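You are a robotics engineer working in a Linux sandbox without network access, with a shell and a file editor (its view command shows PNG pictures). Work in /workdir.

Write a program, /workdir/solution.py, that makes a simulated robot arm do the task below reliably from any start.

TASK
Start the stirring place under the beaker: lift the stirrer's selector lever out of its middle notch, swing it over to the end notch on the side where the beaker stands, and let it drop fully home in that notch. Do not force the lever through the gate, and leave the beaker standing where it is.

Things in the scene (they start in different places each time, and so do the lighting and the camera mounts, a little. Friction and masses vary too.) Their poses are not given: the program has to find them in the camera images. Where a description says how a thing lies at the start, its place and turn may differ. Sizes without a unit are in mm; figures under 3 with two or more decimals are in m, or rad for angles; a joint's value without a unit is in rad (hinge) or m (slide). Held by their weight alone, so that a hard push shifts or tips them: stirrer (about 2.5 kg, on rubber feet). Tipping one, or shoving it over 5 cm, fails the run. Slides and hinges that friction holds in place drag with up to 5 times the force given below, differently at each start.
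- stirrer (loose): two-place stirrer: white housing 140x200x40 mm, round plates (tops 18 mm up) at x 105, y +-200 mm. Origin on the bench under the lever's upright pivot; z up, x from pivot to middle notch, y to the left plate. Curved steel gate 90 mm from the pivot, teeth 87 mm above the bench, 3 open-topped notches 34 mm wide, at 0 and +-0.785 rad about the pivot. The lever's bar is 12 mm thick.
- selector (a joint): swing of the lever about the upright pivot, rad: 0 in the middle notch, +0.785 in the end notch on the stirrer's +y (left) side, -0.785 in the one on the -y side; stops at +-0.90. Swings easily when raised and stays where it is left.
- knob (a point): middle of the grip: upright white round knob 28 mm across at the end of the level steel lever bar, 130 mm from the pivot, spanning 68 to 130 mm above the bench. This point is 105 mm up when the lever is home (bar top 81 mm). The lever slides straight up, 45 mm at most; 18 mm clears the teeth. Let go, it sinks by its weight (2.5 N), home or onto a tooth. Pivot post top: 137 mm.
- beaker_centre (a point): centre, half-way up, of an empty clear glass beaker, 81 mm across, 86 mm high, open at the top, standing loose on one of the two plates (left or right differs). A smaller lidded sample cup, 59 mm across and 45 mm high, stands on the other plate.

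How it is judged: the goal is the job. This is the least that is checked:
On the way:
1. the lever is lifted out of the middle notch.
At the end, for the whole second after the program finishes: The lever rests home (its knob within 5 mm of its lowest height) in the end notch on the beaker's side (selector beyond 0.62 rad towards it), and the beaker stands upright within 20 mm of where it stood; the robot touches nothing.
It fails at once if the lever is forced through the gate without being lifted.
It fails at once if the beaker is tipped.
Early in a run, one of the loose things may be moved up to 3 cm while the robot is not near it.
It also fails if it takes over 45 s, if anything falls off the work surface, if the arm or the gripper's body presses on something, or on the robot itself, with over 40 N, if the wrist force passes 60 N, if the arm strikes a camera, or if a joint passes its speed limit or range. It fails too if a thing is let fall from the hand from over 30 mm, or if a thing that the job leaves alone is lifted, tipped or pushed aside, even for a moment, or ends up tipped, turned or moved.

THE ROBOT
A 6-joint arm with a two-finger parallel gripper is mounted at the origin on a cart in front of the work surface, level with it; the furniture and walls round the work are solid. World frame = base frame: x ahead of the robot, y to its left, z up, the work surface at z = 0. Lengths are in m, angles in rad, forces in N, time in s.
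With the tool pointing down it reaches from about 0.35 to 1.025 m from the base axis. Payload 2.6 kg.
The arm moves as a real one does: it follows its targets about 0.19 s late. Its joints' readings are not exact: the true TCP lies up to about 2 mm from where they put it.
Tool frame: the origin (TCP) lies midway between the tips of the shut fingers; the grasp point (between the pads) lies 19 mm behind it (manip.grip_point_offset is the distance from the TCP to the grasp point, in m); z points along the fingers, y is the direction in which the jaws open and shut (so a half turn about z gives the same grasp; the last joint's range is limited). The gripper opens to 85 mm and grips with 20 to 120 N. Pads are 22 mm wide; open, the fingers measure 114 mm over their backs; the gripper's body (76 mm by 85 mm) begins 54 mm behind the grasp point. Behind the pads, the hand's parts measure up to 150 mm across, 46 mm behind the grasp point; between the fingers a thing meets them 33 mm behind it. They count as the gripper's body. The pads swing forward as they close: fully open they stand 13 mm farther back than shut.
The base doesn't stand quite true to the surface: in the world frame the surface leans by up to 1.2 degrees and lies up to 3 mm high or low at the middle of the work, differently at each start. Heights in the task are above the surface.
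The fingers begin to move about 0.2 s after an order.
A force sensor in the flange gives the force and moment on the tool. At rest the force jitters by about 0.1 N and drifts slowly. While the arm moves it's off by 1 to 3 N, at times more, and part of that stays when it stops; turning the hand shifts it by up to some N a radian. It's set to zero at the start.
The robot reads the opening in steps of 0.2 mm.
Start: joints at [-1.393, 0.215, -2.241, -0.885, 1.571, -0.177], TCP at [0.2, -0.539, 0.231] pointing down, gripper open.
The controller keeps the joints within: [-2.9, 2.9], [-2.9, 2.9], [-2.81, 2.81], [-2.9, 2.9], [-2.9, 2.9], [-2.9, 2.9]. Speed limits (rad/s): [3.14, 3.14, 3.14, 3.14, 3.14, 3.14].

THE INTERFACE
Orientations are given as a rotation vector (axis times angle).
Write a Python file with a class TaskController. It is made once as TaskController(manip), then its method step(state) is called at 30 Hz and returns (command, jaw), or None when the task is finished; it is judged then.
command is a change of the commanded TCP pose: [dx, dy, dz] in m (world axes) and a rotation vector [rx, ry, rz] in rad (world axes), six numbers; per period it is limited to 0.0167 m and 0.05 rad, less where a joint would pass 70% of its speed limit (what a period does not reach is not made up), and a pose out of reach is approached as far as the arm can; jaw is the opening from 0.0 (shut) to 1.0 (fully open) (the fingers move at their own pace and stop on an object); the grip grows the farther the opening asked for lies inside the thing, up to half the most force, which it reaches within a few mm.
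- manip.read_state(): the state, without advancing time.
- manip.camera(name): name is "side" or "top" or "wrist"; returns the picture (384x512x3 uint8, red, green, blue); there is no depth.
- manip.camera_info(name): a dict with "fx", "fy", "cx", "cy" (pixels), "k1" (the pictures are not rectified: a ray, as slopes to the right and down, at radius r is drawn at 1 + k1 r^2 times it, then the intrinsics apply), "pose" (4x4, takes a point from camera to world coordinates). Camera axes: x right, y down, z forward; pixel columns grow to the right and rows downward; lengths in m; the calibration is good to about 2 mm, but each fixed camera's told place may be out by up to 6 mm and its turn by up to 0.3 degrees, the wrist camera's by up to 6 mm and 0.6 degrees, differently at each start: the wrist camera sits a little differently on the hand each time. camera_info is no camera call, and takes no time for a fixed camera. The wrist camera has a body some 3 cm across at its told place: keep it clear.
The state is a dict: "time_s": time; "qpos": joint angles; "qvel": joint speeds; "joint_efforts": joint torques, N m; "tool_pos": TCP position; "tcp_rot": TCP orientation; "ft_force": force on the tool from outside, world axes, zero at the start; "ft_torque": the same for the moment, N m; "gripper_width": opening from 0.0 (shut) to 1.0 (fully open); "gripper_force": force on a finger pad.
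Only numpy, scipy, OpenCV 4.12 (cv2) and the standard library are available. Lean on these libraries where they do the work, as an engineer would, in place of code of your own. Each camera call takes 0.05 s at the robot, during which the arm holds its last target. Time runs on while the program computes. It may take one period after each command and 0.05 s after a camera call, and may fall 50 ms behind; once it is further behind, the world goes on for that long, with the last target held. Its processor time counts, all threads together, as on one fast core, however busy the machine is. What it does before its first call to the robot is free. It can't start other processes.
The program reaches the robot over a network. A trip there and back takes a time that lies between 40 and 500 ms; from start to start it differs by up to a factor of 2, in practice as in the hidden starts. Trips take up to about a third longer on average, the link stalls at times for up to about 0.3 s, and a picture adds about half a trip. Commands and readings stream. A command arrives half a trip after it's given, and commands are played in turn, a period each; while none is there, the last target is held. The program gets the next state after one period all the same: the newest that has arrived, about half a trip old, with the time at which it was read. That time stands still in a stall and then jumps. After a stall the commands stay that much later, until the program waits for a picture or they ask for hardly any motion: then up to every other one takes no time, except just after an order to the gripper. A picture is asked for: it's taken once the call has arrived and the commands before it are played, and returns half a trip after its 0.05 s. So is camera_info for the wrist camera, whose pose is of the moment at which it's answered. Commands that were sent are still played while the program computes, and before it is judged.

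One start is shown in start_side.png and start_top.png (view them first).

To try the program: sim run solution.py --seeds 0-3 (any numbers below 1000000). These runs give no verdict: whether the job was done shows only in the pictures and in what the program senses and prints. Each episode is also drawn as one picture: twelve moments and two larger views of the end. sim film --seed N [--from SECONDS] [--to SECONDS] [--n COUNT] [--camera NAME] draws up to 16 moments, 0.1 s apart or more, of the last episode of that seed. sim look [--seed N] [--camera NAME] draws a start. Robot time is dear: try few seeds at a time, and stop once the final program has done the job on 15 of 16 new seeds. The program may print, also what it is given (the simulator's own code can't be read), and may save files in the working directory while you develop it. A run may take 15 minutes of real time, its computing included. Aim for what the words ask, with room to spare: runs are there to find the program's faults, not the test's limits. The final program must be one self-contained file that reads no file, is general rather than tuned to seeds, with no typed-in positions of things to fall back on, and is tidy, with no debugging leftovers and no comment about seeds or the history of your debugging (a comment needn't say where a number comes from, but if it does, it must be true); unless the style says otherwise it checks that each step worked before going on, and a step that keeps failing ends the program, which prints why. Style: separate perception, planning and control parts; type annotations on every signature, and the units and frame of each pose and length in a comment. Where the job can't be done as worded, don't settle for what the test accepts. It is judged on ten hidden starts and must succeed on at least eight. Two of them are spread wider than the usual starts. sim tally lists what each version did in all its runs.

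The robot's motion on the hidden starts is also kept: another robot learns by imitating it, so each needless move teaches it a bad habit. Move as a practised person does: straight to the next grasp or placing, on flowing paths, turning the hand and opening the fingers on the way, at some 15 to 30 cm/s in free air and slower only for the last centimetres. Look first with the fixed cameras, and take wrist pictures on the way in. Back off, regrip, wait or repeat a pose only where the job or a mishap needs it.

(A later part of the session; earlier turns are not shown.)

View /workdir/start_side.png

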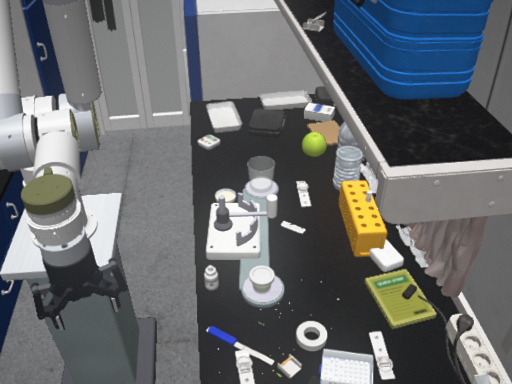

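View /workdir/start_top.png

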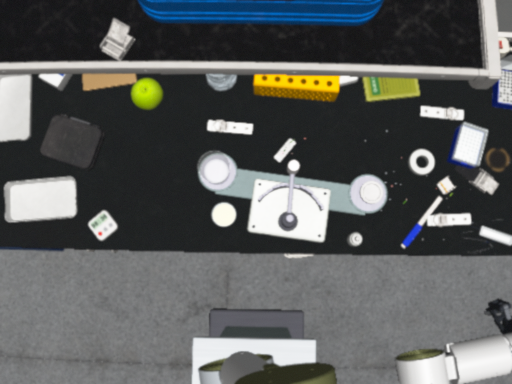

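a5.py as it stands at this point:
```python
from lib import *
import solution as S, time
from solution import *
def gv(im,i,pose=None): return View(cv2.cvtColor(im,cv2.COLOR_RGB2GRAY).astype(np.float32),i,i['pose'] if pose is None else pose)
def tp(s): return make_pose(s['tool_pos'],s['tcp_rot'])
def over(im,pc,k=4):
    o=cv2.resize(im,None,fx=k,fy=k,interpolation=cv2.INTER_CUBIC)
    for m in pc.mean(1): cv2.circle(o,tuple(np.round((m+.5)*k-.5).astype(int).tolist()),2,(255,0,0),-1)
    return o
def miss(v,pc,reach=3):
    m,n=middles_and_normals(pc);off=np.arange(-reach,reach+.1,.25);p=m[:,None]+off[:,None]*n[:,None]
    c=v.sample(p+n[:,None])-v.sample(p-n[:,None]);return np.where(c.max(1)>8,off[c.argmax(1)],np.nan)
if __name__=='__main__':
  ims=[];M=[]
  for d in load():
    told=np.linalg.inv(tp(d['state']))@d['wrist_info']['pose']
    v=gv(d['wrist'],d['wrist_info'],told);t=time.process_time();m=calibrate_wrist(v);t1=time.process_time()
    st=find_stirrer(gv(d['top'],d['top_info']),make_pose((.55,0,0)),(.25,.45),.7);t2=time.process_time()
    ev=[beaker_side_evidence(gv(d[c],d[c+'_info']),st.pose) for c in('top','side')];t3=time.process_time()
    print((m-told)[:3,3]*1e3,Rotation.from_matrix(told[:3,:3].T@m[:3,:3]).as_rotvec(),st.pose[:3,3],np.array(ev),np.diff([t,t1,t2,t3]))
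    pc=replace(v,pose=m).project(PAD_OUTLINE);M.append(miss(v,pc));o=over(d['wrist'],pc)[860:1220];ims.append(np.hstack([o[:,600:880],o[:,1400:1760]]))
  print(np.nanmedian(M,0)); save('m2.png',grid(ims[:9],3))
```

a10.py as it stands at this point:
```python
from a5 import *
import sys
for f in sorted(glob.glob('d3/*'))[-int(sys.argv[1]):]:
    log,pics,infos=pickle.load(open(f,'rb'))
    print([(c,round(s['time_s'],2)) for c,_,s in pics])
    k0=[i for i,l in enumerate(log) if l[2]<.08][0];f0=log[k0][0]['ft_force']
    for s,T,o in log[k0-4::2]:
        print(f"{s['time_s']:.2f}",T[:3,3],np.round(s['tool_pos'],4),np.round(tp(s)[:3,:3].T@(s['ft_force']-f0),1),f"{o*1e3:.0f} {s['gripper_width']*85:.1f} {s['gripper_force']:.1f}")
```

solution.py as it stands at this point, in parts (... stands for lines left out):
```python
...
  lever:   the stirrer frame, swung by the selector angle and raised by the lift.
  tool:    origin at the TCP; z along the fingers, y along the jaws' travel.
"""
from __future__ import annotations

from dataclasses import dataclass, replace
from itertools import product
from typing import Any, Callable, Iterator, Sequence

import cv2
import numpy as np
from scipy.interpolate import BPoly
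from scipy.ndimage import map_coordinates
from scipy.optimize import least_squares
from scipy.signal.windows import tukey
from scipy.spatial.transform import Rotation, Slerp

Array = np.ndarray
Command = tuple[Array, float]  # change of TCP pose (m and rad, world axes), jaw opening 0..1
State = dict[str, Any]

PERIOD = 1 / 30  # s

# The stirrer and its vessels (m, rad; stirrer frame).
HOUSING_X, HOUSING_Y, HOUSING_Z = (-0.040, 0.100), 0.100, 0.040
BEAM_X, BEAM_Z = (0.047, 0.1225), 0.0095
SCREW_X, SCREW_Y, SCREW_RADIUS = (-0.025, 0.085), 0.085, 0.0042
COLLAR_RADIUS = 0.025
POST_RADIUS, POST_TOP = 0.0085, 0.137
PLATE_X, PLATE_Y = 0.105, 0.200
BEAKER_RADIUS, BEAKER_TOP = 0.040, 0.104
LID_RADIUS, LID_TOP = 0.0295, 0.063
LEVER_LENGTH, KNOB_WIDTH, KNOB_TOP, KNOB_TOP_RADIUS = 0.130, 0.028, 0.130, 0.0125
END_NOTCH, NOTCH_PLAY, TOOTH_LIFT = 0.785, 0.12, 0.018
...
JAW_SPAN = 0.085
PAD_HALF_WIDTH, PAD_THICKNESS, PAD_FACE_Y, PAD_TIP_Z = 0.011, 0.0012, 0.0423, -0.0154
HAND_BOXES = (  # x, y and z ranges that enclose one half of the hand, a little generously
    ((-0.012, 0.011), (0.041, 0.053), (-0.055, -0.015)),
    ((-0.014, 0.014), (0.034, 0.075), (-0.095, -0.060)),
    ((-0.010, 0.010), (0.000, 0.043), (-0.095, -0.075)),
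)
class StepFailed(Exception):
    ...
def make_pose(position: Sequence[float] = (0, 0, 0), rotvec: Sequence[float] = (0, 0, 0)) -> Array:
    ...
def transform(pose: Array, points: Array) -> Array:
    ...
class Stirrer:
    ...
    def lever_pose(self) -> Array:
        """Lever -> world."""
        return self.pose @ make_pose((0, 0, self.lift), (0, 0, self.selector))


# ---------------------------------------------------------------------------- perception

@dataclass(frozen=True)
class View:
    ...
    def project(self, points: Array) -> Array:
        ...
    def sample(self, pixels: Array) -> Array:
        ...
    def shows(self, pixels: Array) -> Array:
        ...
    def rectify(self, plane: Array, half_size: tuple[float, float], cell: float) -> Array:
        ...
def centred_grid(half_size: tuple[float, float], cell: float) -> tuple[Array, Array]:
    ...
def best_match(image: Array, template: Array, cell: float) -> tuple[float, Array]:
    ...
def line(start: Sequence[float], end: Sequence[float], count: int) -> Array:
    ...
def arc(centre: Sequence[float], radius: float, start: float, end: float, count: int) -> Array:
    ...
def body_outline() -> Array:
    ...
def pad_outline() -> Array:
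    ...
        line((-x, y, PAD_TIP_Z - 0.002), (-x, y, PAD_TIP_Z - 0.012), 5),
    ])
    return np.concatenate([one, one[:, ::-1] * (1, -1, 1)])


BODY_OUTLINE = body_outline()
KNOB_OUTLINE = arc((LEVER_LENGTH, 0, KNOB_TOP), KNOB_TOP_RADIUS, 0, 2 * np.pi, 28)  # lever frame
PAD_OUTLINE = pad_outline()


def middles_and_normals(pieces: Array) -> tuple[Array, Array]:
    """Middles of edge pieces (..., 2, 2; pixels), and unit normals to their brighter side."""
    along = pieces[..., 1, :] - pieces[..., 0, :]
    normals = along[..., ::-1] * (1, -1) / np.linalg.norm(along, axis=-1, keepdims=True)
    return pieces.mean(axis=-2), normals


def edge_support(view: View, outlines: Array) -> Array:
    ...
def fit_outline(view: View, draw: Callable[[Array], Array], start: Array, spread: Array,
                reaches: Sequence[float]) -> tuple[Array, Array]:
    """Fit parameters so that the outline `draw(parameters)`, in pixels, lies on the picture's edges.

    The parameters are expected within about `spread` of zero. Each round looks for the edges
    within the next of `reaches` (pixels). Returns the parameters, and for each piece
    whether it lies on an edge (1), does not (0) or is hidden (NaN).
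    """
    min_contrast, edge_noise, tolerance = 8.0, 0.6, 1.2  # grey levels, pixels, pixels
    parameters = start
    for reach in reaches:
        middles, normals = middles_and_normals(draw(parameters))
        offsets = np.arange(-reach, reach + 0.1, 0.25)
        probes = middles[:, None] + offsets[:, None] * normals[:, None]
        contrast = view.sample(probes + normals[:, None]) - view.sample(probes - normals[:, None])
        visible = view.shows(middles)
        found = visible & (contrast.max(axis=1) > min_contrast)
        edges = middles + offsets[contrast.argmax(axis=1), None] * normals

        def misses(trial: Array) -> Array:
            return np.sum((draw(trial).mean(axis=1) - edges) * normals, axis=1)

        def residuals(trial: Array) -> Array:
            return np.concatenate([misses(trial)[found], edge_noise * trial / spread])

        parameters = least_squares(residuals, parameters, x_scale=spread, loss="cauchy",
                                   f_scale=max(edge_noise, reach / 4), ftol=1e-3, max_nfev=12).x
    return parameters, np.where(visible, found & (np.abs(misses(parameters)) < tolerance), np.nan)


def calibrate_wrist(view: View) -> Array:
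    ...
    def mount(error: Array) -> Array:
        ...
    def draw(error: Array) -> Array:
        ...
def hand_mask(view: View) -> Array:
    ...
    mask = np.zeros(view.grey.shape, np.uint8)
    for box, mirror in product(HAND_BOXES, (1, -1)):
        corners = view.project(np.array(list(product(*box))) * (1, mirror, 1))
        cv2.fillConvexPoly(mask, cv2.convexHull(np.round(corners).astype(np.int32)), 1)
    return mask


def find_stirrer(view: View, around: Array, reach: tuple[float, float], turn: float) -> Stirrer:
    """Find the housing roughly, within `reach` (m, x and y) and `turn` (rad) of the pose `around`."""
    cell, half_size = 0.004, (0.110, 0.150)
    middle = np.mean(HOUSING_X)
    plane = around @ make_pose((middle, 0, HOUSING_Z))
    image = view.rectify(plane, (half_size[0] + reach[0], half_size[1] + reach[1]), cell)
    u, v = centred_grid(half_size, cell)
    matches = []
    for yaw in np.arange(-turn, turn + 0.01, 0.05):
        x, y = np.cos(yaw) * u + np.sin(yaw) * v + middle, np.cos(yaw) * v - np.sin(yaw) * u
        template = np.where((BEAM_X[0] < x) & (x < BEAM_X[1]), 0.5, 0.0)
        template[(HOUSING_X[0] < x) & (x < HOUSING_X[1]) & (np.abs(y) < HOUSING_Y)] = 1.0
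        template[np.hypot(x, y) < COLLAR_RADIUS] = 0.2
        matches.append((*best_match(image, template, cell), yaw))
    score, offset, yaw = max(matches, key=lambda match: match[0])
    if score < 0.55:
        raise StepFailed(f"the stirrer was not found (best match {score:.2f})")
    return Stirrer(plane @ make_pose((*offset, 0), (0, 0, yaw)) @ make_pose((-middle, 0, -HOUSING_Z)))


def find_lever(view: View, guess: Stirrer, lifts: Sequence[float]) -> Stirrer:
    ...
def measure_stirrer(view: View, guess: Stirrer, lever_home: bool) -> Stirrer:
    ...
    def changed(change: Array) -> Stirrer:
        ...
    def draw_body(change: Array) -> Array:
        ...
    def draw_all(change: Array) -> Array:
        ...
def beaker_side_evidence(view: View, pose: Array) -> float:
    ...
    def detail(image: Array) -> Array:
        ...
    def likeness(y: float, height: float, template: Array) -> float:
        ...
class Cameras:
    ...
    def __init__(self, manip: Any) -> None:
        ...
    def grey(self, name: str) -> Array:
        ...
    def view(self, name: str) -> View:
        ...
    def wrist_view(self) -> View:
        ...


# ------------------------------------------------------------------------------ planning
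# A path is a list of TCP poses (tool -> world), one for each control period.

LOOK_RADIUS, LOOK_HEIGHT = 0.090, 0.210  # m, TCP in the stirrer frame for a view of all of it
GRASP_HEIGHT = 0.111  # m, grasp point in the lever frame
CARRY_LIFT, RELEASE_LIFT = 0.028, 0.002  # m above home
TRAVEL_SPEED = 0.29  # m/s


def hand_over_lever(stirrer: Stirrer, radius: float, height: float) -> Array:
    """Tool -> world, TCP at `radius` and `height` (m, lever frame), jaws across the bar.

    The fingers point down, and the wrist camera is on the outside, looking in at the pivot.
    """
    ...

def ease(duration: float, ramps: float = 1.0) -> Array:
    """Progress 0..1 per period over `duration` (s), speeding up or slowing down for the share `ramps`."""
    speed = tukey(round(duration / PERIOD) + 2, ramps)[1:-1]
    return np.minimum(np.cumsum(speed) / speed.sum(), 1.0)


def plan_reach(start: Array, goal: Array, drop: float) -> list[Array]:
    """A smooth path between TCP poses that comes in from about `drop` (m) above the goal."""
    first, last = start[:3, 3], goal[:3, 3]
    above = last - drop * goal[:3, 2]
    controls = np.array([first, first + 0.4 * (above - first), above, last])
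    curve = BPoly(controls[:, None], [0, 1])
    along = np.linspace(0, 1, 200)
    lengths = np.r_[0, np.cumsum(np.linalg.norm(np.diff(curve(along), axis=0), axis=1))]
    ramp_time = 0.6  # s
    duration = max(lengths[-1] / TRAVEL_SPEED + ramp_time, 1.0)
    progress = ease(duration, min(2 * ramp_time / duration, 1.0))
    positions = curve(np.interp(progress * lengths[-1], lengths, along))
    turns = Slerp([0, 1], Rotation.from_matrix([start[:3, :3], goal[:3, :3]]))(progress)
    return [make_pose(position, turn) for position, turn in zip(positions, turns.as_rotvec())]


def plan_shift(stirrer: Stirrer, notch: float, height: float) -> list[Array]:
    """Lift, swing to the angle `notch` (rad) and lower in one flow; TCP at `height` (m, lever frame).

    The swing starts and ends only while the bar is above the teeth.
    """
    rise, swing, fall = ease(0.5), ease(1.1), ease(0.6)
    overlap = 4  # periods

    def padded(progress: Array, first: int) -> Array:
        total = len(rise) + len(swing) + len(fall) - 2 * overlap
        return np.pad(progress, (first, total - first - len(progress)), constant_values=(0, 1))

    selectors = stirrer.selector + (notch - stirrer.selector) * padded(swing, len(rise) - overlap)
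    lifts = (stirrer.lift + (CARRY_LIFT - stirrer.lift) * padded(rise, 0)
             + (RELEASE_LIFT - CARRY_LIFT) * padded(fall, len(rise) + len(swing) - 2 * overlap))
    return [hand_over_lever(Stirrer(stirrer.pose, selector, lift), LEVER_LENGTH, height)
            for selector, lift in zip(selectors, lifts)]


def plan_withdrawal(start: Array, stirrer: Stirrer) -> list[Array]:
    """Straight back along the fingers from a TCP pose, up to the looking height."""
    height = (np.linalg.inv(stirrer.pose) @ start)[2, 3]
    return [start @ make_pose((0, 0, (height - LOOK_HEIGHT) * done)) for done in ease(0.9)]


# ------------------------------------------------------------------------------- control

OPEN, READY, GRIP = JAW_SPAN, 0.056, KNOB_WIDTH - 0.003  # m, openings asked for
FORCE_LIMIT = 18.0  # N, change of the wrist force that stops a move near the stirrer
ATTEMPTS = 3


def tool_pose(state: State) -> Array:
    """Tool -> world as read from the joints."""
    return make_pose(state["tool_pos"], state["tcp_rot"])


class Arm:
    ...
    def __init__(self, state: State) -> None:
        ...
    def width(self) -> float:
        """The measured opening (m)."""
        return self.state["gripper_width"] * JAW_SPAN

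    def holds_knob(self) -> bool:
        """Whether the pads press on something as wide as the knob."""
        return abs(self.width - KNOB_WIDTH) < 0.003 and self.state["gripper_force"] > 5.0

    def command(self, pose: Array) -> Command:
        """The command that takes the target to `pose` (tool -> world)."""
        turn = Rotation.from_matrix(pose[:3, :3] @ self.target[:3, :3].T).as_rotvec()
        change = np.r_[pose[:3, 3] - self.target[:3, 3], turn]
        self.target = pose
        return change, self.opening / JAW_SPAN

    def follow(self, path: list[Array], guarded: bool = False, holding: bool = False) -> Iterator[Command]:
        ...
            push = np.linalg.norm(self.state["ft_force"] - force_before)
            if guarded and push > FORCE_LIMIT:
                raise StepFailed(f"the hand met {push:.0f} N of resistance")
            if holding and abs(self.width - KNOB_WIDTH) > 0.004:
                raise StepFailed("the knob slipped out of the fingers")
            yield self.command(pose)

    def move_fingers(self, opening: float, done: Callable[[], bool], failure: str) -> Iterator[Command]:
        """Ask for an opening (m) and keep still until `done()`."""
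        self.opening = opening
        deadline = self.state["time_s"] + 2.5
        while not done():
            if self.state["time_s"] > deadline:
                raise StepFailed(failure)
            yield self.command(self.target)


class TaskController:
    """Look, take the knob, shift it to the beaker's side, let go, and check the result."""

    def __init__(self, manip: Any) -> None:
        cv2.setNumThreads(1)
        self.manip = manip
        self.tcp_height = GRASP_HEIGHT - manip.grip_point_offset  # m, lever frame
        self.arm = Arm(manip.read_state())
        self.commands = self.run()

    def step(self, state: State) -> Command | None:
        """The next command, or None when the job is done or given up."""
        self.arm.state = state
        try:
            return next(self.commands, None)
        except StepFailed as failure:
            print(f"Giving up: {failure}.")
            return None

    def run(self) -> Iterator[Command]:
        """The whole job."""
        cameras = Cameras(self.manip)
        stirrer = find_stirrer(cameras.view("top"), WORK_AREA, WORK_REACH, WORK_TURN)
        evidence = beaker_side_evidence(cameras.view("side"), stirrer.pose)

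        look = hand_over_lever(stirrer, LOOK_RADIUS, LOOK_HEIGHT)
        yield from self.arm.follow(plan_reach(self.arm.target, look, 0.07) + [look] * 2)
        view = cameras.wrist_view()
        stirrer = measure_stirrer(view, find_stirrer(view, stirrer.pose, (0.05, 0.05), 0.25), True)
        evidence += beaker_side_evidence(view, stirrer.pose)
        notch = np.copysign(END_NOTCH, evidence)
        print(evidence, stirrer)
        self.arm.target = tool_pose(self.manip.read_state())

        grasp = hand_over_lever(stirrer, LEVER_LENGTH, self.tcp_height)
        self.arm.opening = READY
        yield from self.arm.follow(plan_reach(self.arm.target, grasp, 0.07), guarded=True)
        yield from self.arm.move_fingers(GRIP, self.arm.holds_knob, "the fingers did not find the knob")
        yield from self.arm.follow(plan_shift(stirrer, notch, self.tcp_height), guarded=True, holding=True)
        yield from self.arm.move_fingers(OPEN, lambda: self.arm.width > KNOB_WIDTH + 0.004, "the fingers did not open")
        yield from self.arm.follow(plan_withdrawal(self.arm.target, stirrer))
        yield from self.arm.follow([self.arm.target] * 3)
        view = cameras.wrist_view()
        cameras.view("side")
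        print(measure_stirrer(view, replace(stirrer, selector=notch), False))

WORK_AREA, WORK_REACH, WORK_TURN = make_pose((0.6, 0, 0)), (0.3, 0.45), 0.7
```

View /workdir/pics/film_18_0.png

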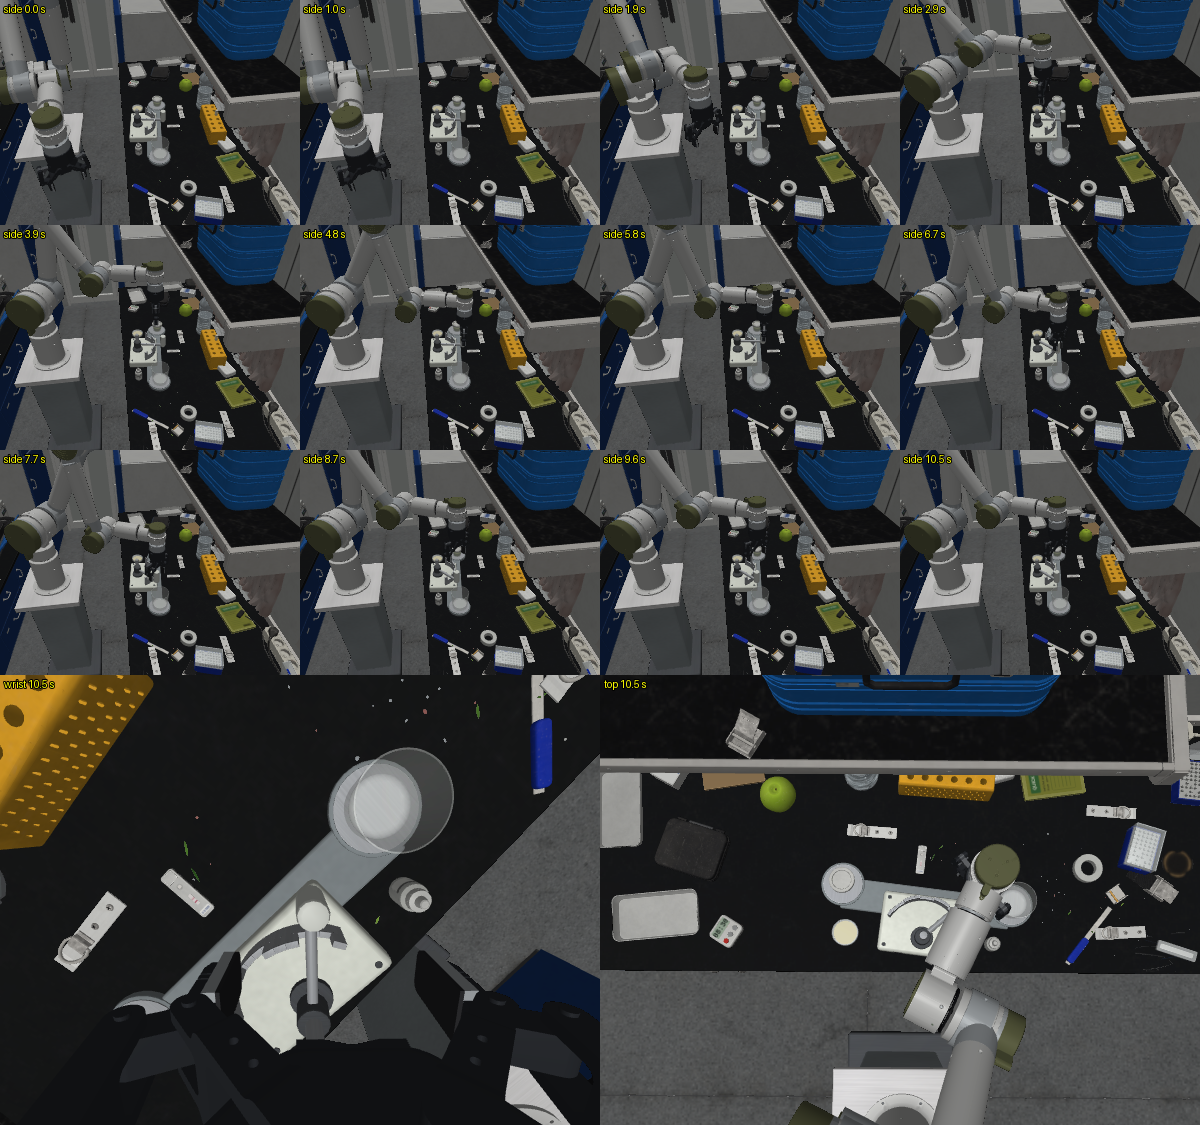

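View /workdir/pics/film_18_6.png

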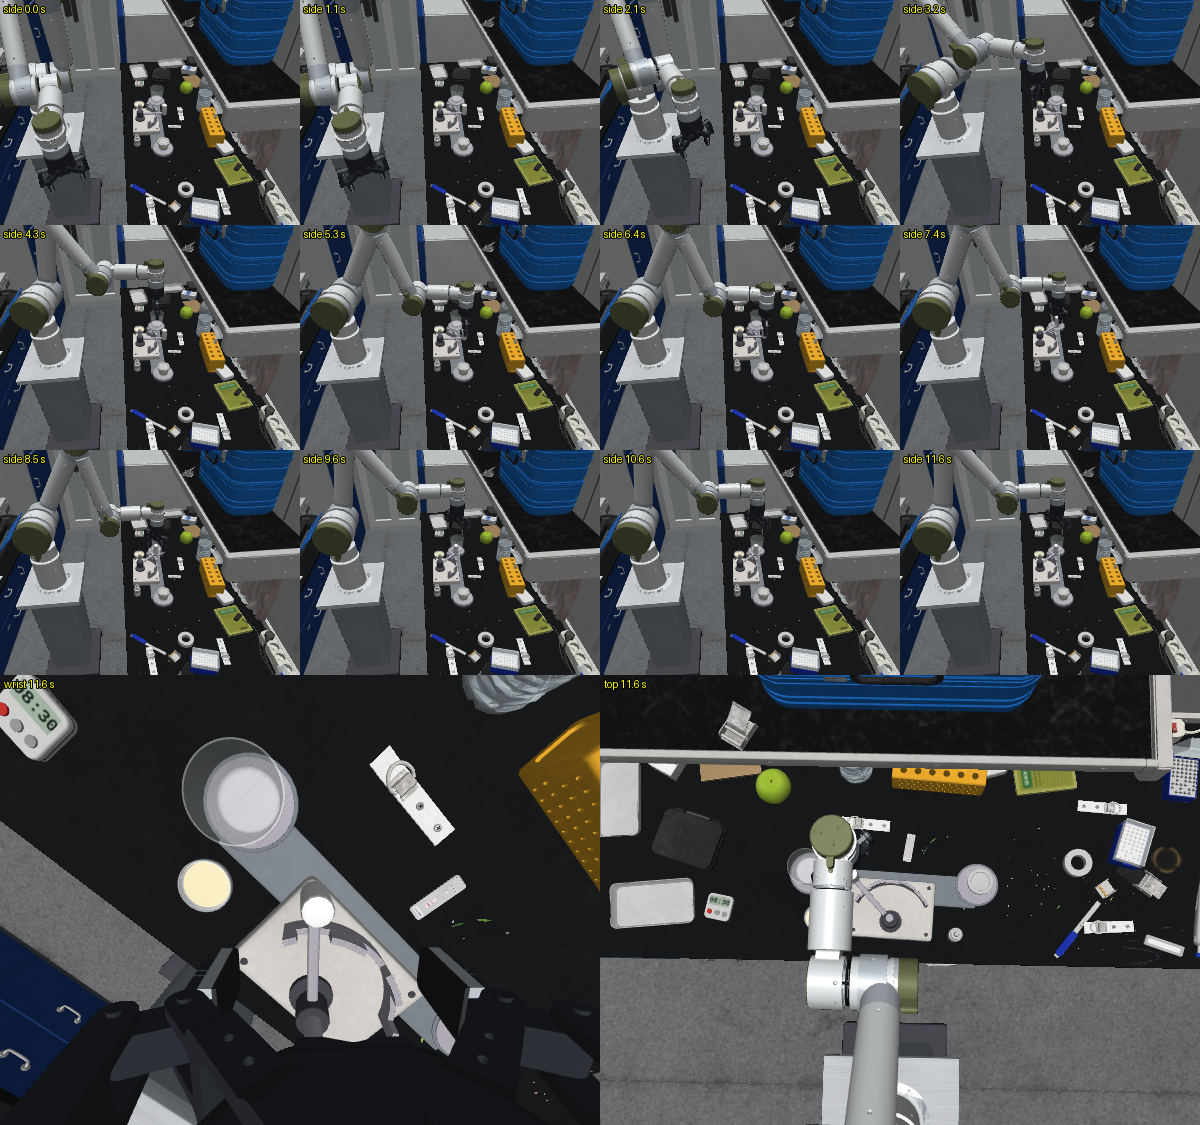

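```bash
cd /workdir; python3 - <<'E'
s=open('solution.py').read()
def rep(a,b):
    global s
    assert a in s,a
    s=s.replace(a,b)
rep('''            return np.concatenate([misses(trial)[found], edge_noise * trial / spread])

        parameters = least_squares(residuals, parameters, x_scale=spread, loss="cauchy",
                                   f_scale=max(edge_noise, reach / 4), ftol=1e-3, max_nfev=12).x
''','''            softened = reach / 4 * np.arcsinh(misses(trial)[found] / (reach / 4))  # stray edges count little
            return np.concatenate([softened / edge_noise, trial / spread])

        parameters = least_squares(residuals, parameters, x_scale=spread, ftol=1e-2, max_nfev=12).x
''')
rep("8.0, 0.6, 1.2","8.0, 0.8, 1.2")
rep("def find_stirrer(view: View, around: Array, reach: tuple[float, float], turn: float) -> Stirrer:\n    \"\"\"Find the housing roughly, within `reach` (m, x and y) and `turn` (rad) of the pose `around`.\"\"\"",
    "def find_stirrer(view: View, around: Array, reach: tuple[float, float], turn: float) -> Array:\n    \"\"\"Rough stirrer -> world pose, within `reach` (m, x and y) and `turn` (rad) of the pose `around`.\"\"\"")
rep("return Stirrer(plane @ make_pose((*offset, 0), (0, 0, yaw)) @ make_pose((-middle, 0, -HOUSING_Z)))","return plane @ make_pose((*offset, 0), (0, 0, yaw)) @ make_pose((-middle, 0, -HOUSING_Z))")
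rep("CARRY_LIFT, RELEASE_LIFT = 0.028,","CARRY_LIFT, RELEASE_LIFT = 0.031,")
rep('''def plan_shift(stirrer: Stirrer, notch: float, height: float) -> list[Array]:
    """Lift, swing to the angle `notch` (rad) and lower in one flow; TCP at `height` (m, lever frame).

    The swing starts and ends only while the bar is above the teeth.
    """
''','''def plan_shift(stirrer: Stirrer, notch: float, held: Array) -> list[Array]:
    """Lift, swing to the angle `notch` (rad) and lower in one flow, from the TCP pose `held`.

    The swing starts and ends only while the bar is above the teeth. Its radius is the one at
    which the hand really holds the knob, so that it does not pull on the pivot.
    """
    radius, _, height = (np.linalg.inv(stirrer.lever_pose) @ held)[:3, 3]
''')
rep("selector, lift), LEVER_LENGTH, height)","selector, lift), radius, height)")
rep("for done in ease(0.9)]","for done in ease(0.75)]")
rep("Callable, Iterator,","Callable, Generator, Iterator,")
rep('''@ make_pose((0, 0, self.lift), (0, 0, self.selector))
''','''@ make_pose((0, 0, self.lift), (0, 0, self.selector))

    @property
    def on_tooth(self) -> bool:
        """Whether the lever rests on a tooth of the gate rather than home in a notch."""
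        return self.lift > TOOTH_LIFT / 2
''')
a=s.index("class TaskController")
s=s[:a]+'''class TaskController:
    """Look, take the knob, shift it to the beaker's side, let go, and check the result."""

    def __init__(self, manip: Any) -> None:
        cv2.setNumThreads(1)
        self.manip = manip
        self.cameras = Cameras(manip)
        self.arm = Arm(manip.read_state())
        self.commands = self.run()

    def step(self, state: State) -> Command | None:
        """The next command, or None when the job is done or given up."""
        self.arm.state = state
        try:
            return next(self.commands, None)
        except StepFailed as failure:
            print(f"Giving up: {failure}.")
            return None

    def run(self) -> Iterator[Command]:
        """The whole job."""
        stirrer, evidence = self.survey()
        yield from self.arm.follow(plan_look(self.arm.target, stirrer))
        stirrer, view = yield from self.inspect(stirrer, lever_home=True)
        evidence += beaker_side_evidence(view, stirrer.pose)
        if abs(evidence) < 0.1:
            raise StepFailed("the beaker could not be told from the sample cup")
        notch = float(np.copysign(END_NOTCH, evidence))

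        for _ in range(ATTEMPTS):
            try:
                yield from self.take_knob(stirrer)
                path = plan_shift(stirrer, notch, tool_pose(self.arm.state))
                yield from self.arm.follow(path, guarded=True, holding=True)
            except StepFailed as failure:
                print(f"Letting go: {failure}.")
            yield from self.let_go(stirrer)
            x, y = (np.linalg.inv(stirrer.pose) @ self.arm.target)[:2, 3]
            stirrer, _ = yield from self.inspect(Stirrer(stirrer.pose, np.arctan2(y, x)), lever_home=False)
            print(f"The lever is at {stirrer.selector:+.2f} rad (notch {notch:+.2f}), "
                  f"{stirrer.lift * 1000:.0f} mm above home.")
            if abs(stirrer.selector - notch) < NOTCH_PLAY and not stirrer.on_tooth:
                return
            stirrer = replace(stirrer, lift=TOOTH_LIFT if stirrer.on_tooth else 0.0)
        raise StepFailed("the lever would not go home in its notch")

    def survey(self) -> tuple[Stirrer, float]:
        """The stirrer's rough place, and evidence for the beaker's side, from the fixed cameras."""
        for _ in range(ATTEMPTS):
            try:
                pose = find_stirrer(self.cameras.view("top"), WORKSPACE, WORKSPACE_HALF_SIZE, 0.7)
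                return Stirrer(pose), beaker_side_evidence(self.cameras.view("side"), pose)
            except StepFailed as failure:
                print(f"Looking again: {failure}.")
        raise StepFailed("the top camera does not show the stirrer")

    def inspect(self, guess: Stirrer, lever_home: bool) -> Generator[Command, None, tuple[Stirrer, View]]:
        """Measure the stirrer with the wrist camera; it may have been shifted since `guess`."""
        for attempt in range(ATTEMPTS):
            if attempt:
                yield from self.arm.follow(plan_look(self.arm.target, guess))
            yield from self.arm.follow([self.arm.target] * SETTLE_PERIODS)
            view = self.cameras.wrist_view()
            try:
                guess = replace(guess, pose=find_stirrer(view, guess.pose, (0.05, 0.05), 0.25))
                return measure_stirrer(view, guess, lever_home), view
            except StepFailed as failure:
                print(f"Looking again: {failure}.")
        raise StepFailed("the wrist camera could not measure the stirrer")

    def take_knob(self, stirrer: Stirrer) -> Iterator[Command]:
        """From rest above the lever, go down round the knob and grip it."""
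        # The controller's target cannot be read, but the arm has now come to rest on it.
        self.arm.target = tool_pose(self.manip.read_state())
        grasp = hand_over_lever(stirrer, LEVER_LENGTH, GRASP_HEIGHT - self.manip.grip_point_offset)
        path = plan_reach(self.arm.target, grasp)
        self.arm.opening = READY
        yield from self.arm.follow(path[:-GRIP_LEAD], guarded=True)
        self.arm.opening = GRIP
        yield from self.arm.follow(path[-GRIP_LEAD:], guarded=True)
        yield from self.arm.wait_until(self.arm.holds_knob, "the fingers did not find the knob")

    def let_go(self, stirrer: Stirrer) -> Iterator[Command]:
        """Open the fingers and lift the hand clear of the knob."""
        self.arm.opening = OPEN
        yield from self.arm.wait_until(self.arm.clears_knob, "the fingers did not open")
        yield from self.arm.follow(plan_withdrawal(self.arm.target, stirrer))
'''
rep('''    def move_fingers(self, opening: float, done: Callable[[], bool], failure: str) -> Iterator[Command]:
        """Ask for an opening (m) and keep still until `done()`."""
        self.opening = opening
''','''    def wait_until(self, done: Callable[[], bool], failure: str) -> Iterator[Command]:
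        """Keep still until `done()`; fail with the given reason if that takes too long."""
''')
rep('''    def command(self''','''    def clears_knob(self) -> bool:
        """Whether the fingers are open wider than the knob."""
        return self.width > KNOB_WIDTH + 0.002

    def command(self''')
rep("ATTEMPTS = 3\n","SETTLE_PERIODS = 2  # of standing still before a wrist picture\nGRIP_LEAD = 5  # periods before the end of the descent at which the slow fingers get their order\nATTEMPTS = 3\n")
rep("PERIOD = 1 / 30  # s\n","PERIOD = 1 / 30  # s\n")
rep("PAD_OUTLINE = pad_outline()\n","PAD_OUTLINE = pad_outline()\n\n# The part of the work surface that is searched (m, world): what the arm reaches in front of it.\nWORKSPACE, WORKSPACE_HALF_SIZE = make_pose((0.6, 0, 0)), (0.3, 0.45)\n")
rep('''def plan_reach(start: Array, goal: Array, drop: float) -> list[Array]:
    """A smooth path between TCP poses that comes in from about `drop` (m) above the goal."""''','''def plan_reach(start: Array, goal: Array) -> list[Array]:
    """A smooth path between TCP poses that comes in to the goal along the fingers."""''')
rep("above = last - drop * goal","above = last - LEAD_IN * goal")
rep("TRAVEL_SPEED = 0.29  # m/s\n","LEAD_IN = 0.070  # m, about the height over which a reach bends down to its goal\nTRAVEL_SPEED = 0.29  # m/s\n")
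rep("def plan_shift(",'''def plan_look(start: Array, stirrer: Stirrer) -> list[Array]:
    """From a TCP pose to the one above the lever from which the wrist camera sees the whole stirrer."""
    return plan_reach(start, hand_over_lever(stirrer, LOOK_RADIUS, LOOK_HEIGHT))


def plan_shift(''')
open('solution.py','w').write(s)
E
cat > a11.py <<'E'
from a5 import *
import sys
ims=[]
def rv(T): return Rotation.from_matrix(T[:3,:3]).as_rotvec()
orig=S.fit_outline;L=[]
def fo(*a):
    r=orig(*a);L.append(r[1]);return r
S.fit_outline=fo
for f in sorted(glob.glob('d3/*'))[-int(sys.argv[1]):]:
    log,pics,infos=pickle.load(open(f,'rb'))
    told=np.linalg.inv(tp(pics[0][2]))@infos['wrist']['pose']
    v0=gv(pics[0][1],infos['wrist'],told);v0=replace(v0,pose=calibrate_wrist(v0));mask=hand_mask(v0)
    g=Stirrer(find_stirrer(gv(pics[1][1],infos['top']),WORKSPACE,WORKSPACE_HALF_SIZE,.7));print('top',g.pose[:3,3],rv(g.pose)[2].round(2),'pads',np.nanmean(L[-1]).round(2),'side ev',round(beaker_side_evidence(gv(pics[2][1],infos['side']),g.pose),2))
    for n,(c,im,s) in enumerate([p for p in pics[1:] if p[0]=='wrist']):
        v=replace(gv(im,infos['wrist'],tp(s)@v0.pose),hidden=mask)
        if n: x,y=(np.linalg.inv(g.pose)@tp(s))[:2,3];g=Stirrer(g.pose,np.arctan2(y,x))
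        t=time.process_time()
        try:
            g=replace(g,pose=find_stirrer(v,g.pose,(.05,.05),.25));c0=g.pose[:3,3];g=measure_stirrer(v,g,n==0)
        except StepFailed as e: print(e)
        ev=beaker_side_evidence(v,g.pose) if n==0 else 0
        print('  ',(c0-g.pose[:3,3])[:2],g.pose[:3,3],rv(g.pose),np.array([g.selector,g.lift]),np.array([np.nanmean(L[-1][:-28]),np.nanmean(L[-1][-28:]),ev,time.process_time()-t]).round(2))
        o=over(im,v.project(np.concatenate([transform(g.pose,BODY_OUTLINE),transform(g.lever_pose,KNOB_OUTLINE)])),3)
        ims.append(o[380:1020,520:1120])
save('m.png',grid(ims,4))
E
python3 a11.py 2
```

View /workdir/m.png

```text
top [ 0.4523 -0.0435  0.    ] -0.15 pads 1.0 side ev -0.55
   [ 0.0036 -0.0002] [ 0.4487 -0.0433 -0.0013] [ 0.0141  0.007  -0.1133] [-0.0597  0.    ] [ 0.99  1.   -0.41  0.19]
   [ 0.0007 -0.0018] [ 0.4476 -0.0455  0.0034] [ 0.01    0.0047 -0.1203] [-0.7294  0.0034] [0.69 1.   0.   0.18]
top [0.464  0.0055 0.    ] -0.05 pads 0.98 side ev 0.54
   [0.002  0.0009] [ 0.4663  0.0084 -0.0003] [ 0.0045  0.0207 -0.0429] [-0.0079  0.    ] [0.99 0.96 0.42 0.18]
   [ 0.0008 -0.0023] [0.4653 0.0067 0.0065] [-0.0078  0.0235 -0.0472] [0.7777 0.0029] [0.86 0.96 0.   0.15]
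```

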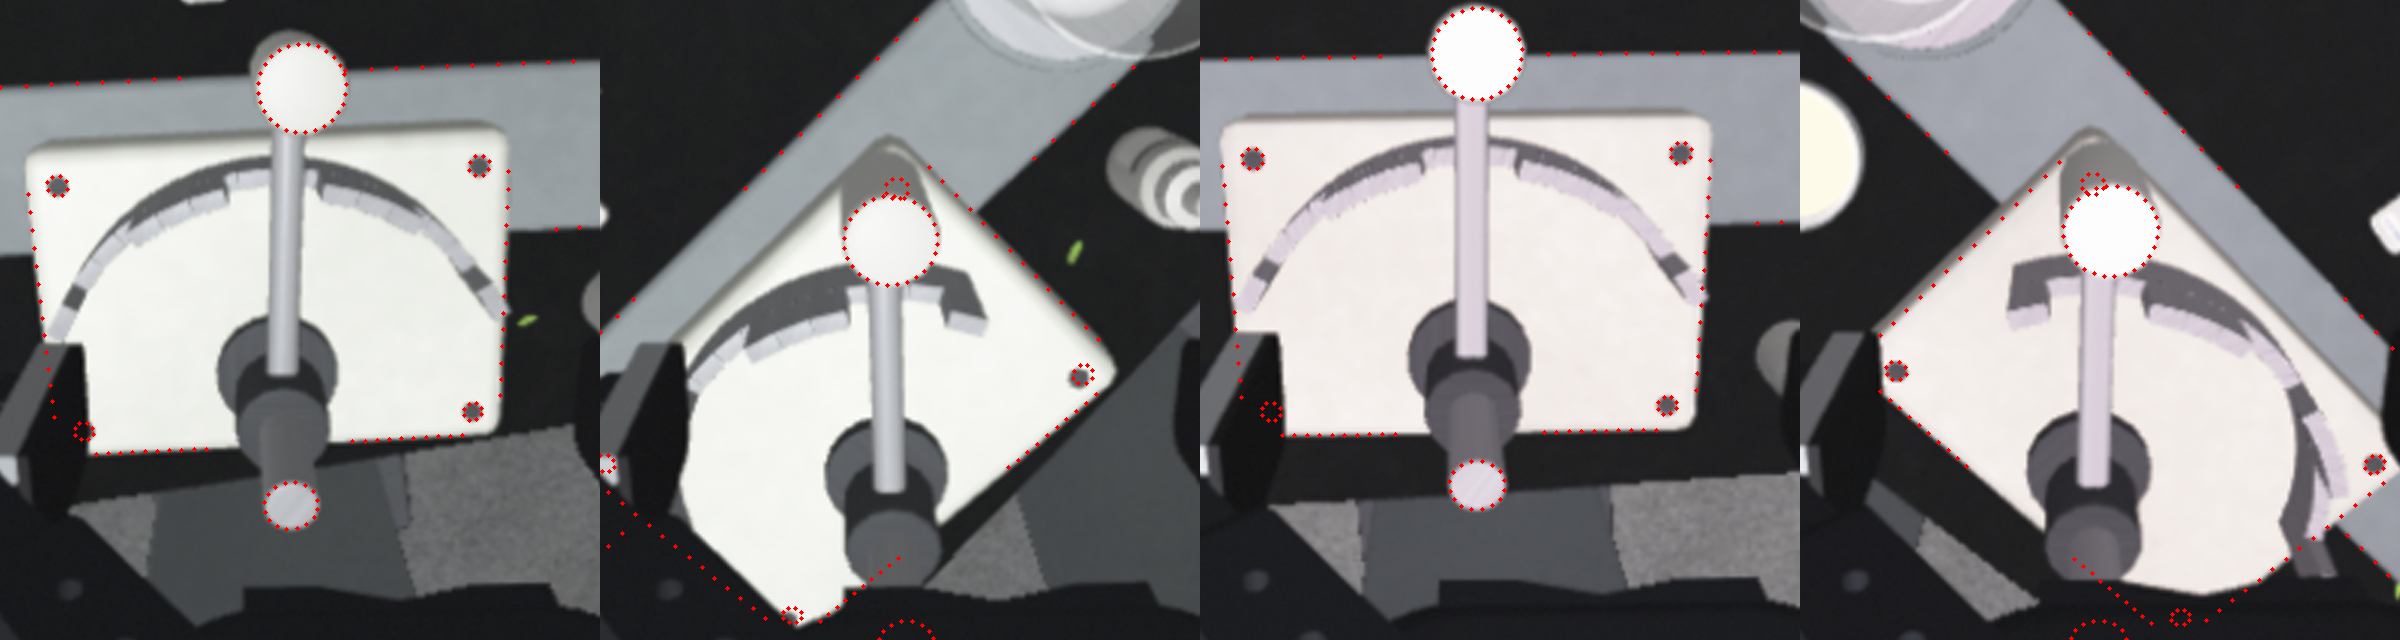

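```bash
cd /workdir; sed -i 's/ftol=1e-2/ftol=1e-4/' solution.py; OMP_NUM_THREADS=1 OPENBLAS_NUM_THREADS=1 python3 -m cProfile -s cumtime a11.py 2 | grep -E "solution.py|^top|^   \[|least_squares\)|approx_deriv|matchTemp|map_coord" | head -40
sed 's/KNOB_WIDTH - 0.003  # m, op/KNOB_WIDTH - 0.001  # m, op/' solution.py | cat - logtail.py > dev.py; sim run dev.py --seeds 0; python3 a10.py 1 | sed -n '18,75p'
```

```text
top [ 0.4523 -0.0435  0.    ] -0.15 pads 1.0 side ev -0.55
   [ 0.0036 -0.0002] [ 0.4487 -0.0433 -0.0012] [ 0.0142  0.0071 -0.1133] [-0.0596  0.    ] [ 0.99  1.   -0.41  0.21]
   [ 0.0007 -0.0017] [ 0.4476 -0.0455  0.0034] [ 0.0099  0.0045 -0.1201] [-0.7293  0.0035] [0.69 1.   0.   0.24]
top [0.464  0.0055 0.    ] -0.05 pads 0.98 side ev 0.54
   [0.002  0.0009] [ 0.4663  0.0084 -0.0003] [ 0.0046  0.0207 -0.043 ] [-0.0077  0.    ] [0.99 0.96 0.42 0.15]
   [ 0.0009 -0.0023] [0.4652 0.0067 0.0065] [-0.0076  0.0236 -0.0475] [0.7781 0.003 ] [0.86 0.96 0.   0.16]
        1    0.000    0.000    1.865    1.865 solution.py:1(<module>)
        4    0.001    0.000    0.445    0.111 solution.py:294(measure_stirrer)
       10    0.008    0.001    0.434    0.043 solution.py:207(fit_outline)
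      118    0.011    0.000    0.401    0.003 solution.py:130(best_match)
       20    0.003    0.000    0.391    0.020 least_squares.py:266(least_squares)
      118    0.379    0.003    0.379    0.003 {matchTemplate}
        6    0.024    0.004    0.365    0.061 solution.py:266(find_stirrer)
       92    0.006    0.000    0.277    0.003 _numdiff.py:278(approx_derivative)
      710    0.015    0.000    0.260    0.000 solution.py:229(residuals)
      720    0.006    0.000    0.248    0.000 solution.py:226(misses)
        4    0.001    0.000    0.149    0.037 solution.py:321(beaker_side_evidence)
       12    0.000    0.000    0.147    0.012 solution.py:338(<genexpr>)
       16    0.001    0.000    0.146    0.009 solution.py:334(likeness)
      784    0.095    0.000    0.128    0.000 solution.py:99(project)
     1657    0.016    0.000    0.121    0.000 solution.py:56(make_pose)
      309    0.004    0.000    0.119    0.000 solution.py:305(draw_all)
        2    0.009    0.005    0.101    0.050 solution.py:237(calibrate_wrist)
       22    0.001    0.000    0.075    0.003 solution.py:115(rectify)
      292    0.001    0.000    0.070    0.000 solution.py:302(draw_body)
      609    0.015    0.000    0.066    0.000 solution.py:299(changed)
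      723    0.006    0.000    0.061    0.000 solution.py:77(lever_pose)
     1350    0.057    0.000    0.057    0.000 solution.py:64(transform)
        4    0.002    0.001    0.056    0.014 solution.py:286(find_lever)
       72    0.001    0.000    0.029    0.000 _interpolation.py:374(map_coordinates)
       52    0.000    0.000    0.027    0.001 solution.py:106(sample)
        6    0.002    0.000    0.025    0.004 solution.py:200(edge_support)
      139    0.000    0.000    0.023    0.000 solution.py:246(draw)
       26    0.004    0.000    0.015    0.001 solution.py:193(middles_and_normals)
      141    0.002    0.000    0.014    0.000 solution.py:243(mount)
       32    0.004    0.000    0.012    0.000 solution.py:123(centred_grid)
       32    0.001    0.000    0.005    0.000 solution.py:331(detail)
       20    0.000    0.000    0.002    0.000 solution.py:110(shows)
       17    0.000    0.000    0.002    0.000 solution.py:140(line)
        1    0.000    0.000    0.002    0.002 solution.py:153(body_outline)
seed 0: ran (10.04 s, 0.16 s of it while the program computed)
  peaks (forces smoothed over 0.04 s; joint_speed as a share of its limit): {'wrist_N': 8.15, 'joint_speed': 0.29}
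  printed:
    The lever is at -0.74 rad (notch -0.79), 3 mm above home.
seed 0 drawn, picture: /workdir/pics/film_19_0.png
1 run
4.52 [ 0.5771 -0.0669  0.0909] [ 0.5753 -0.068   0.1262] [-0.6 -0.8  0.4] 27 56.0 0.0
4.58 [ 0.5771 -0.0669  0.09  ] [ 0.5764 -0.068   0.1135] [-0.5 -0.5  0.2] 27 56.0 0.0
4.66 [ 0.5771 -0.0669  0.0899] [ 0.577  -0.068   0.1022] [-0.4 -0.1  0.3] 27 56.0 0.0
4.72 [ 0.5771 -0.0669  0.0899] [ 0.5772 -0.0678  0.0951] [-0.7 -0.7  0. ] 27 56.0 0.0
4.78 [ 0.5771 -0.0669  0.0899] [ 0.5773 -0.0675  0.0913] [-1.3 -0.2  0.4] 27 55.5 0.0
4.86 [ 0.5771 -0.0669  0.0899] [ 0.578  -0.0674  0.0896] [-0.9 -0.4 -0.1] 27 45.2 0.0
4.92 [ 0.5771 -0.0669  0.0899] [ 0.5784 -0.0675  0.0894] [-0.9 -0.8 -0.6] 27 36.7 0.0
4.98 [ 0.5771 -0.0669  0.0899] [ 0.5788 -0.0674  0.0895] [-1.6 -2.4 -1.6] 27 27.7 3.4
5.05 [ 0.5789 -0.0672  0.0902] [ 0.5789 -0.0675  0.0895] [-2.9 -0.  -1.6] 27 27.4 18.4
5.12 [ 0.5789 -0.0673  0.0933] [ 0.5789 -0.0675  0.0894] [-3.6 -0.1 -2. ] 27 27.4 18.5
5.18 [ 0.5789 -0.0674  0.0993] [ 0.5789 -0.0675  0.0894] [-3.6  0.2 -2.8] 27 27.4 18.5
5.25 [ 0.579  -0.0675  0.1069] [ 0.579  -0.0673  0.0893] [-4.6  0.9 -5.5] 27 27.4 18.8
5.32 [ 0.579  -0.0676  0.114 ] [ 0.5791 -0.0673  0.0893] [-7.7  0.7 -4.6] 27 27.4 18.7
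5.38 [ 0.5791 -0.0677  0.1186] [ 0.5789 -0.0673  0.0894] [-3.6  0.3 -2.5] 27 27.4 18.5
5.45 [ 0.579  -0.0683  0.1203] [ 0.5786 -0.0671  0.0919] [2.5 1.1 4.6] 27 27.4 18.4
5.53 [ 0.5786 -0.0701  0.1205] [ 0.5788 -0.0671  0.0994] [-1.7  1.5  2.6] 27 27.4 18.4
5.58 [ 0.5779 -0.0737  0.1204] [ 0.5789 -0.0672  0.1056] [-4.2  1.   2.6] 27 27.4 18.4
5.66 [ 0.5765 -0.0791  0.1203] [ 0.5791 -0.0672  0.1121] [-6.1  1.2  2.3] 27 27.4 18.4
5.72 [ 0.5744 -0.0864  0.1203] [ 0.5791 -0.0673  0.1155] [-5.9  2.3  2.1] 27 27.4 18.4
5.78 [ 0.5711 -0.0952  0.1201] [ 0.5791 -0.0676  0.1171] [-5.2  1.8  2.3] 27 27.4 18.4
5.85 [ 0.5666 -0.1049  0.12  ] [ 0.5787 -0.0699  0.1179] [-5.2  1.8  2.9] 27 27.4 18.4
5.92 [ 0.5611 -0.1146  0.1199] [ 0.5778 -0.0748  0.1183] [-6.8  1.3  1.5] 27 27.4 18.4
5.98 [ 0.5549 -0.1237  0.1199] [ 0.5771 -0.0802  0.1186] [-7.7 -0.2  2.1] 27 27.4 18.4
6.06 [ 0.5486 -0.1316  0.1198] [ 0.5746 -0.0889  0.1189] [-6.9 -0.3  1.7] 27 27.4 18.5
6.12 [ 0.5428 -0.1378  0.1197] [ 0.5704 -0.0974  0.1182] [-3.9 -0.1  3. ] 27 27.4 18.5
6.17 [ 0.538  -0.1424  0.1197] [ 0.5672 -0.1045  0.1183] [-4.   0.8  1. ] 27 27.4 18.4
6.25 [ 0.5345 -0.1455  0.1197] [ 0.5615 -0.1147  0.1185] [-2.9  0.7  2.3] 27 27.4 18.4
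6.31 [ 0.5325 -0.1472  0.1197] [ 0.5565 -0.1221  0.1186] [-2.2  1.1  2.8] 27 27.4 18.5
6.38 [ 0.5316 -0.1479  0.1193] [ 0.5504 -0.1301  0.1187] [-1.  -0.3  2.6] 27 27.4 18.5
6.45 [ 0.5314 -0.148   0.1174] [ 0.5454 -0.1357  0.1187] [-1.4 -1.2  3. ] 27 27.4 18.5
6.52 [ 0.5313 -0.148   0.1136] [ 0.5414 -0.1397  0.1187] [-1.1  0.3  3.3] 27 27.4 18.5
6.59 [ 0.5313 -0.1479  0.1082] [ 0.5384 -0.1427  0.1187] [-1.5 -0.8  2.9] 27 27.4 18.5
6.65 [ 0.5312 -0.1478  0.1021] [ 0.5369 -0.1441  0.1186] [-1.7 -1.7  2.4] 27 27.4 18.5
6.72 [ 0.5312 -0.1477  0.0967] [ 0.5358 -0.1453  0.1187] [-5.1 -1.4  1.7] 27 27.4 18.4
6.79 [ 0.5312 -0.1477  0.0929] [ 0.5356 -0.1456  0.1167] [-6.2 -1.7  0.7] 27 27.4 18.6
6.85 [ 0.5312 -0.1476  0.0911] [ 0.535  -0.146   0.1125] [-5.1 -2.5  0.9] 27 27.4 18.5
6.92 [ 0.5312 -0.1476  0.0907] [ 0.5348 -0.146   0.1073] [-6.2 -1.6  0.6] 27 27.4 18.5
6.98 [ 0.5312 -0.1476  0.0907] [ 0.5346 -0.1461  0.102 ] [-4.9 -2.4  1.6] 85 27.4 18.5
7.05 [ 0.5312 -0.1476  0.0907] [ 0.5344 -0.1461  0.0976] [-4.2 -2.3  1.5] 85 27.4 18.5
7.12 [ 0.5312 -0.1476  0.0907] [ 0.5341 -0.1464  0.0942] [-4.4 -3.2  1.7] 85 27.4 18.5
7.18 [ 0.5312 -0.1476  0.0907] [ 0.5338 -0.1465  0.0922] [-4.2 -3.7  1.7] 85 27.4 18.5
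7.25 [ 0.5312 -0.1476  0.0907] [ 0.5336 -0.1467  0.0912] [-3.4 -4.9  2.2] 85 27.9 1.5
7.32 [ 0.5312 -0.1476  0.0916] [ 0.5345 -0.148   0.0919] [ 0.1 -4.1 -1.3] 85 36.9 0.0
7.38 [ 0.5312 -0.1477  0.0959] [ 0.5341 -0.1479  0.0913] [-0.7 -3.7 -0.4] 85 46.7 0.0
7.44 [ 0.5313 -0.1478  0.1053] [ 0.5338 -0.1479  0.0909] [-0.6 -3.6 -0.4] 85 55.3 0.0
7.52 [ 0.5314 -0.148   0.12  ] [ 0.5334 -0.1478  0.0905] [-0.4 -3.9 -0.3] 85 66.3 0.0
7.58 [ 0.5315 -0.1483  0.1387] [ 0.5333 -0.1478  0.0906] [-0.2 -4.2 -0.7] 85 75.4 0.0
7.65 [ 0.5316 -0.1486  0.1588] [ 0.5316 -0.1473  0.0907] [-0.4 -3.2  1.1] 85 83.8 0.0
7.72 [ 0.5318 -0.1489  0.1774] [ 0.5304 -0.1467  0.0961] [-0.9 -4.2  1.5] 85 85.1 0.0
7.78 [ 0.5319 -0.1491  0.1921] [ 0.5295 -0.1464  0.1051] [-0.7 -3.8  0.5] 85 85.1 0.0
7.85 [ 0.5319 -0.1492  0.2015] [ 0.5281 -0.1458  0.1203] [-0.7 -4.3  0.8] 85 85.1 0.0
7.91 [ 0.532  -0.1493  0.2059] [ 0.529  -0.1463  0.136 ] [-2.3 -4.5 -1.2] 85 85.1 0.0
7.98 [ 0.532  -0.1493  0.2068] [ 0.5305 -0.1471  0.1571] [-1.1 -2.2 -0.7] 85 85.1 0.0
8.05 [ 0.532  -0.1493  0.2068] [ 0.5314 -0.1476  0.1738] [-1.2 -3.8 -0.2] 85 85.1 0.0
```

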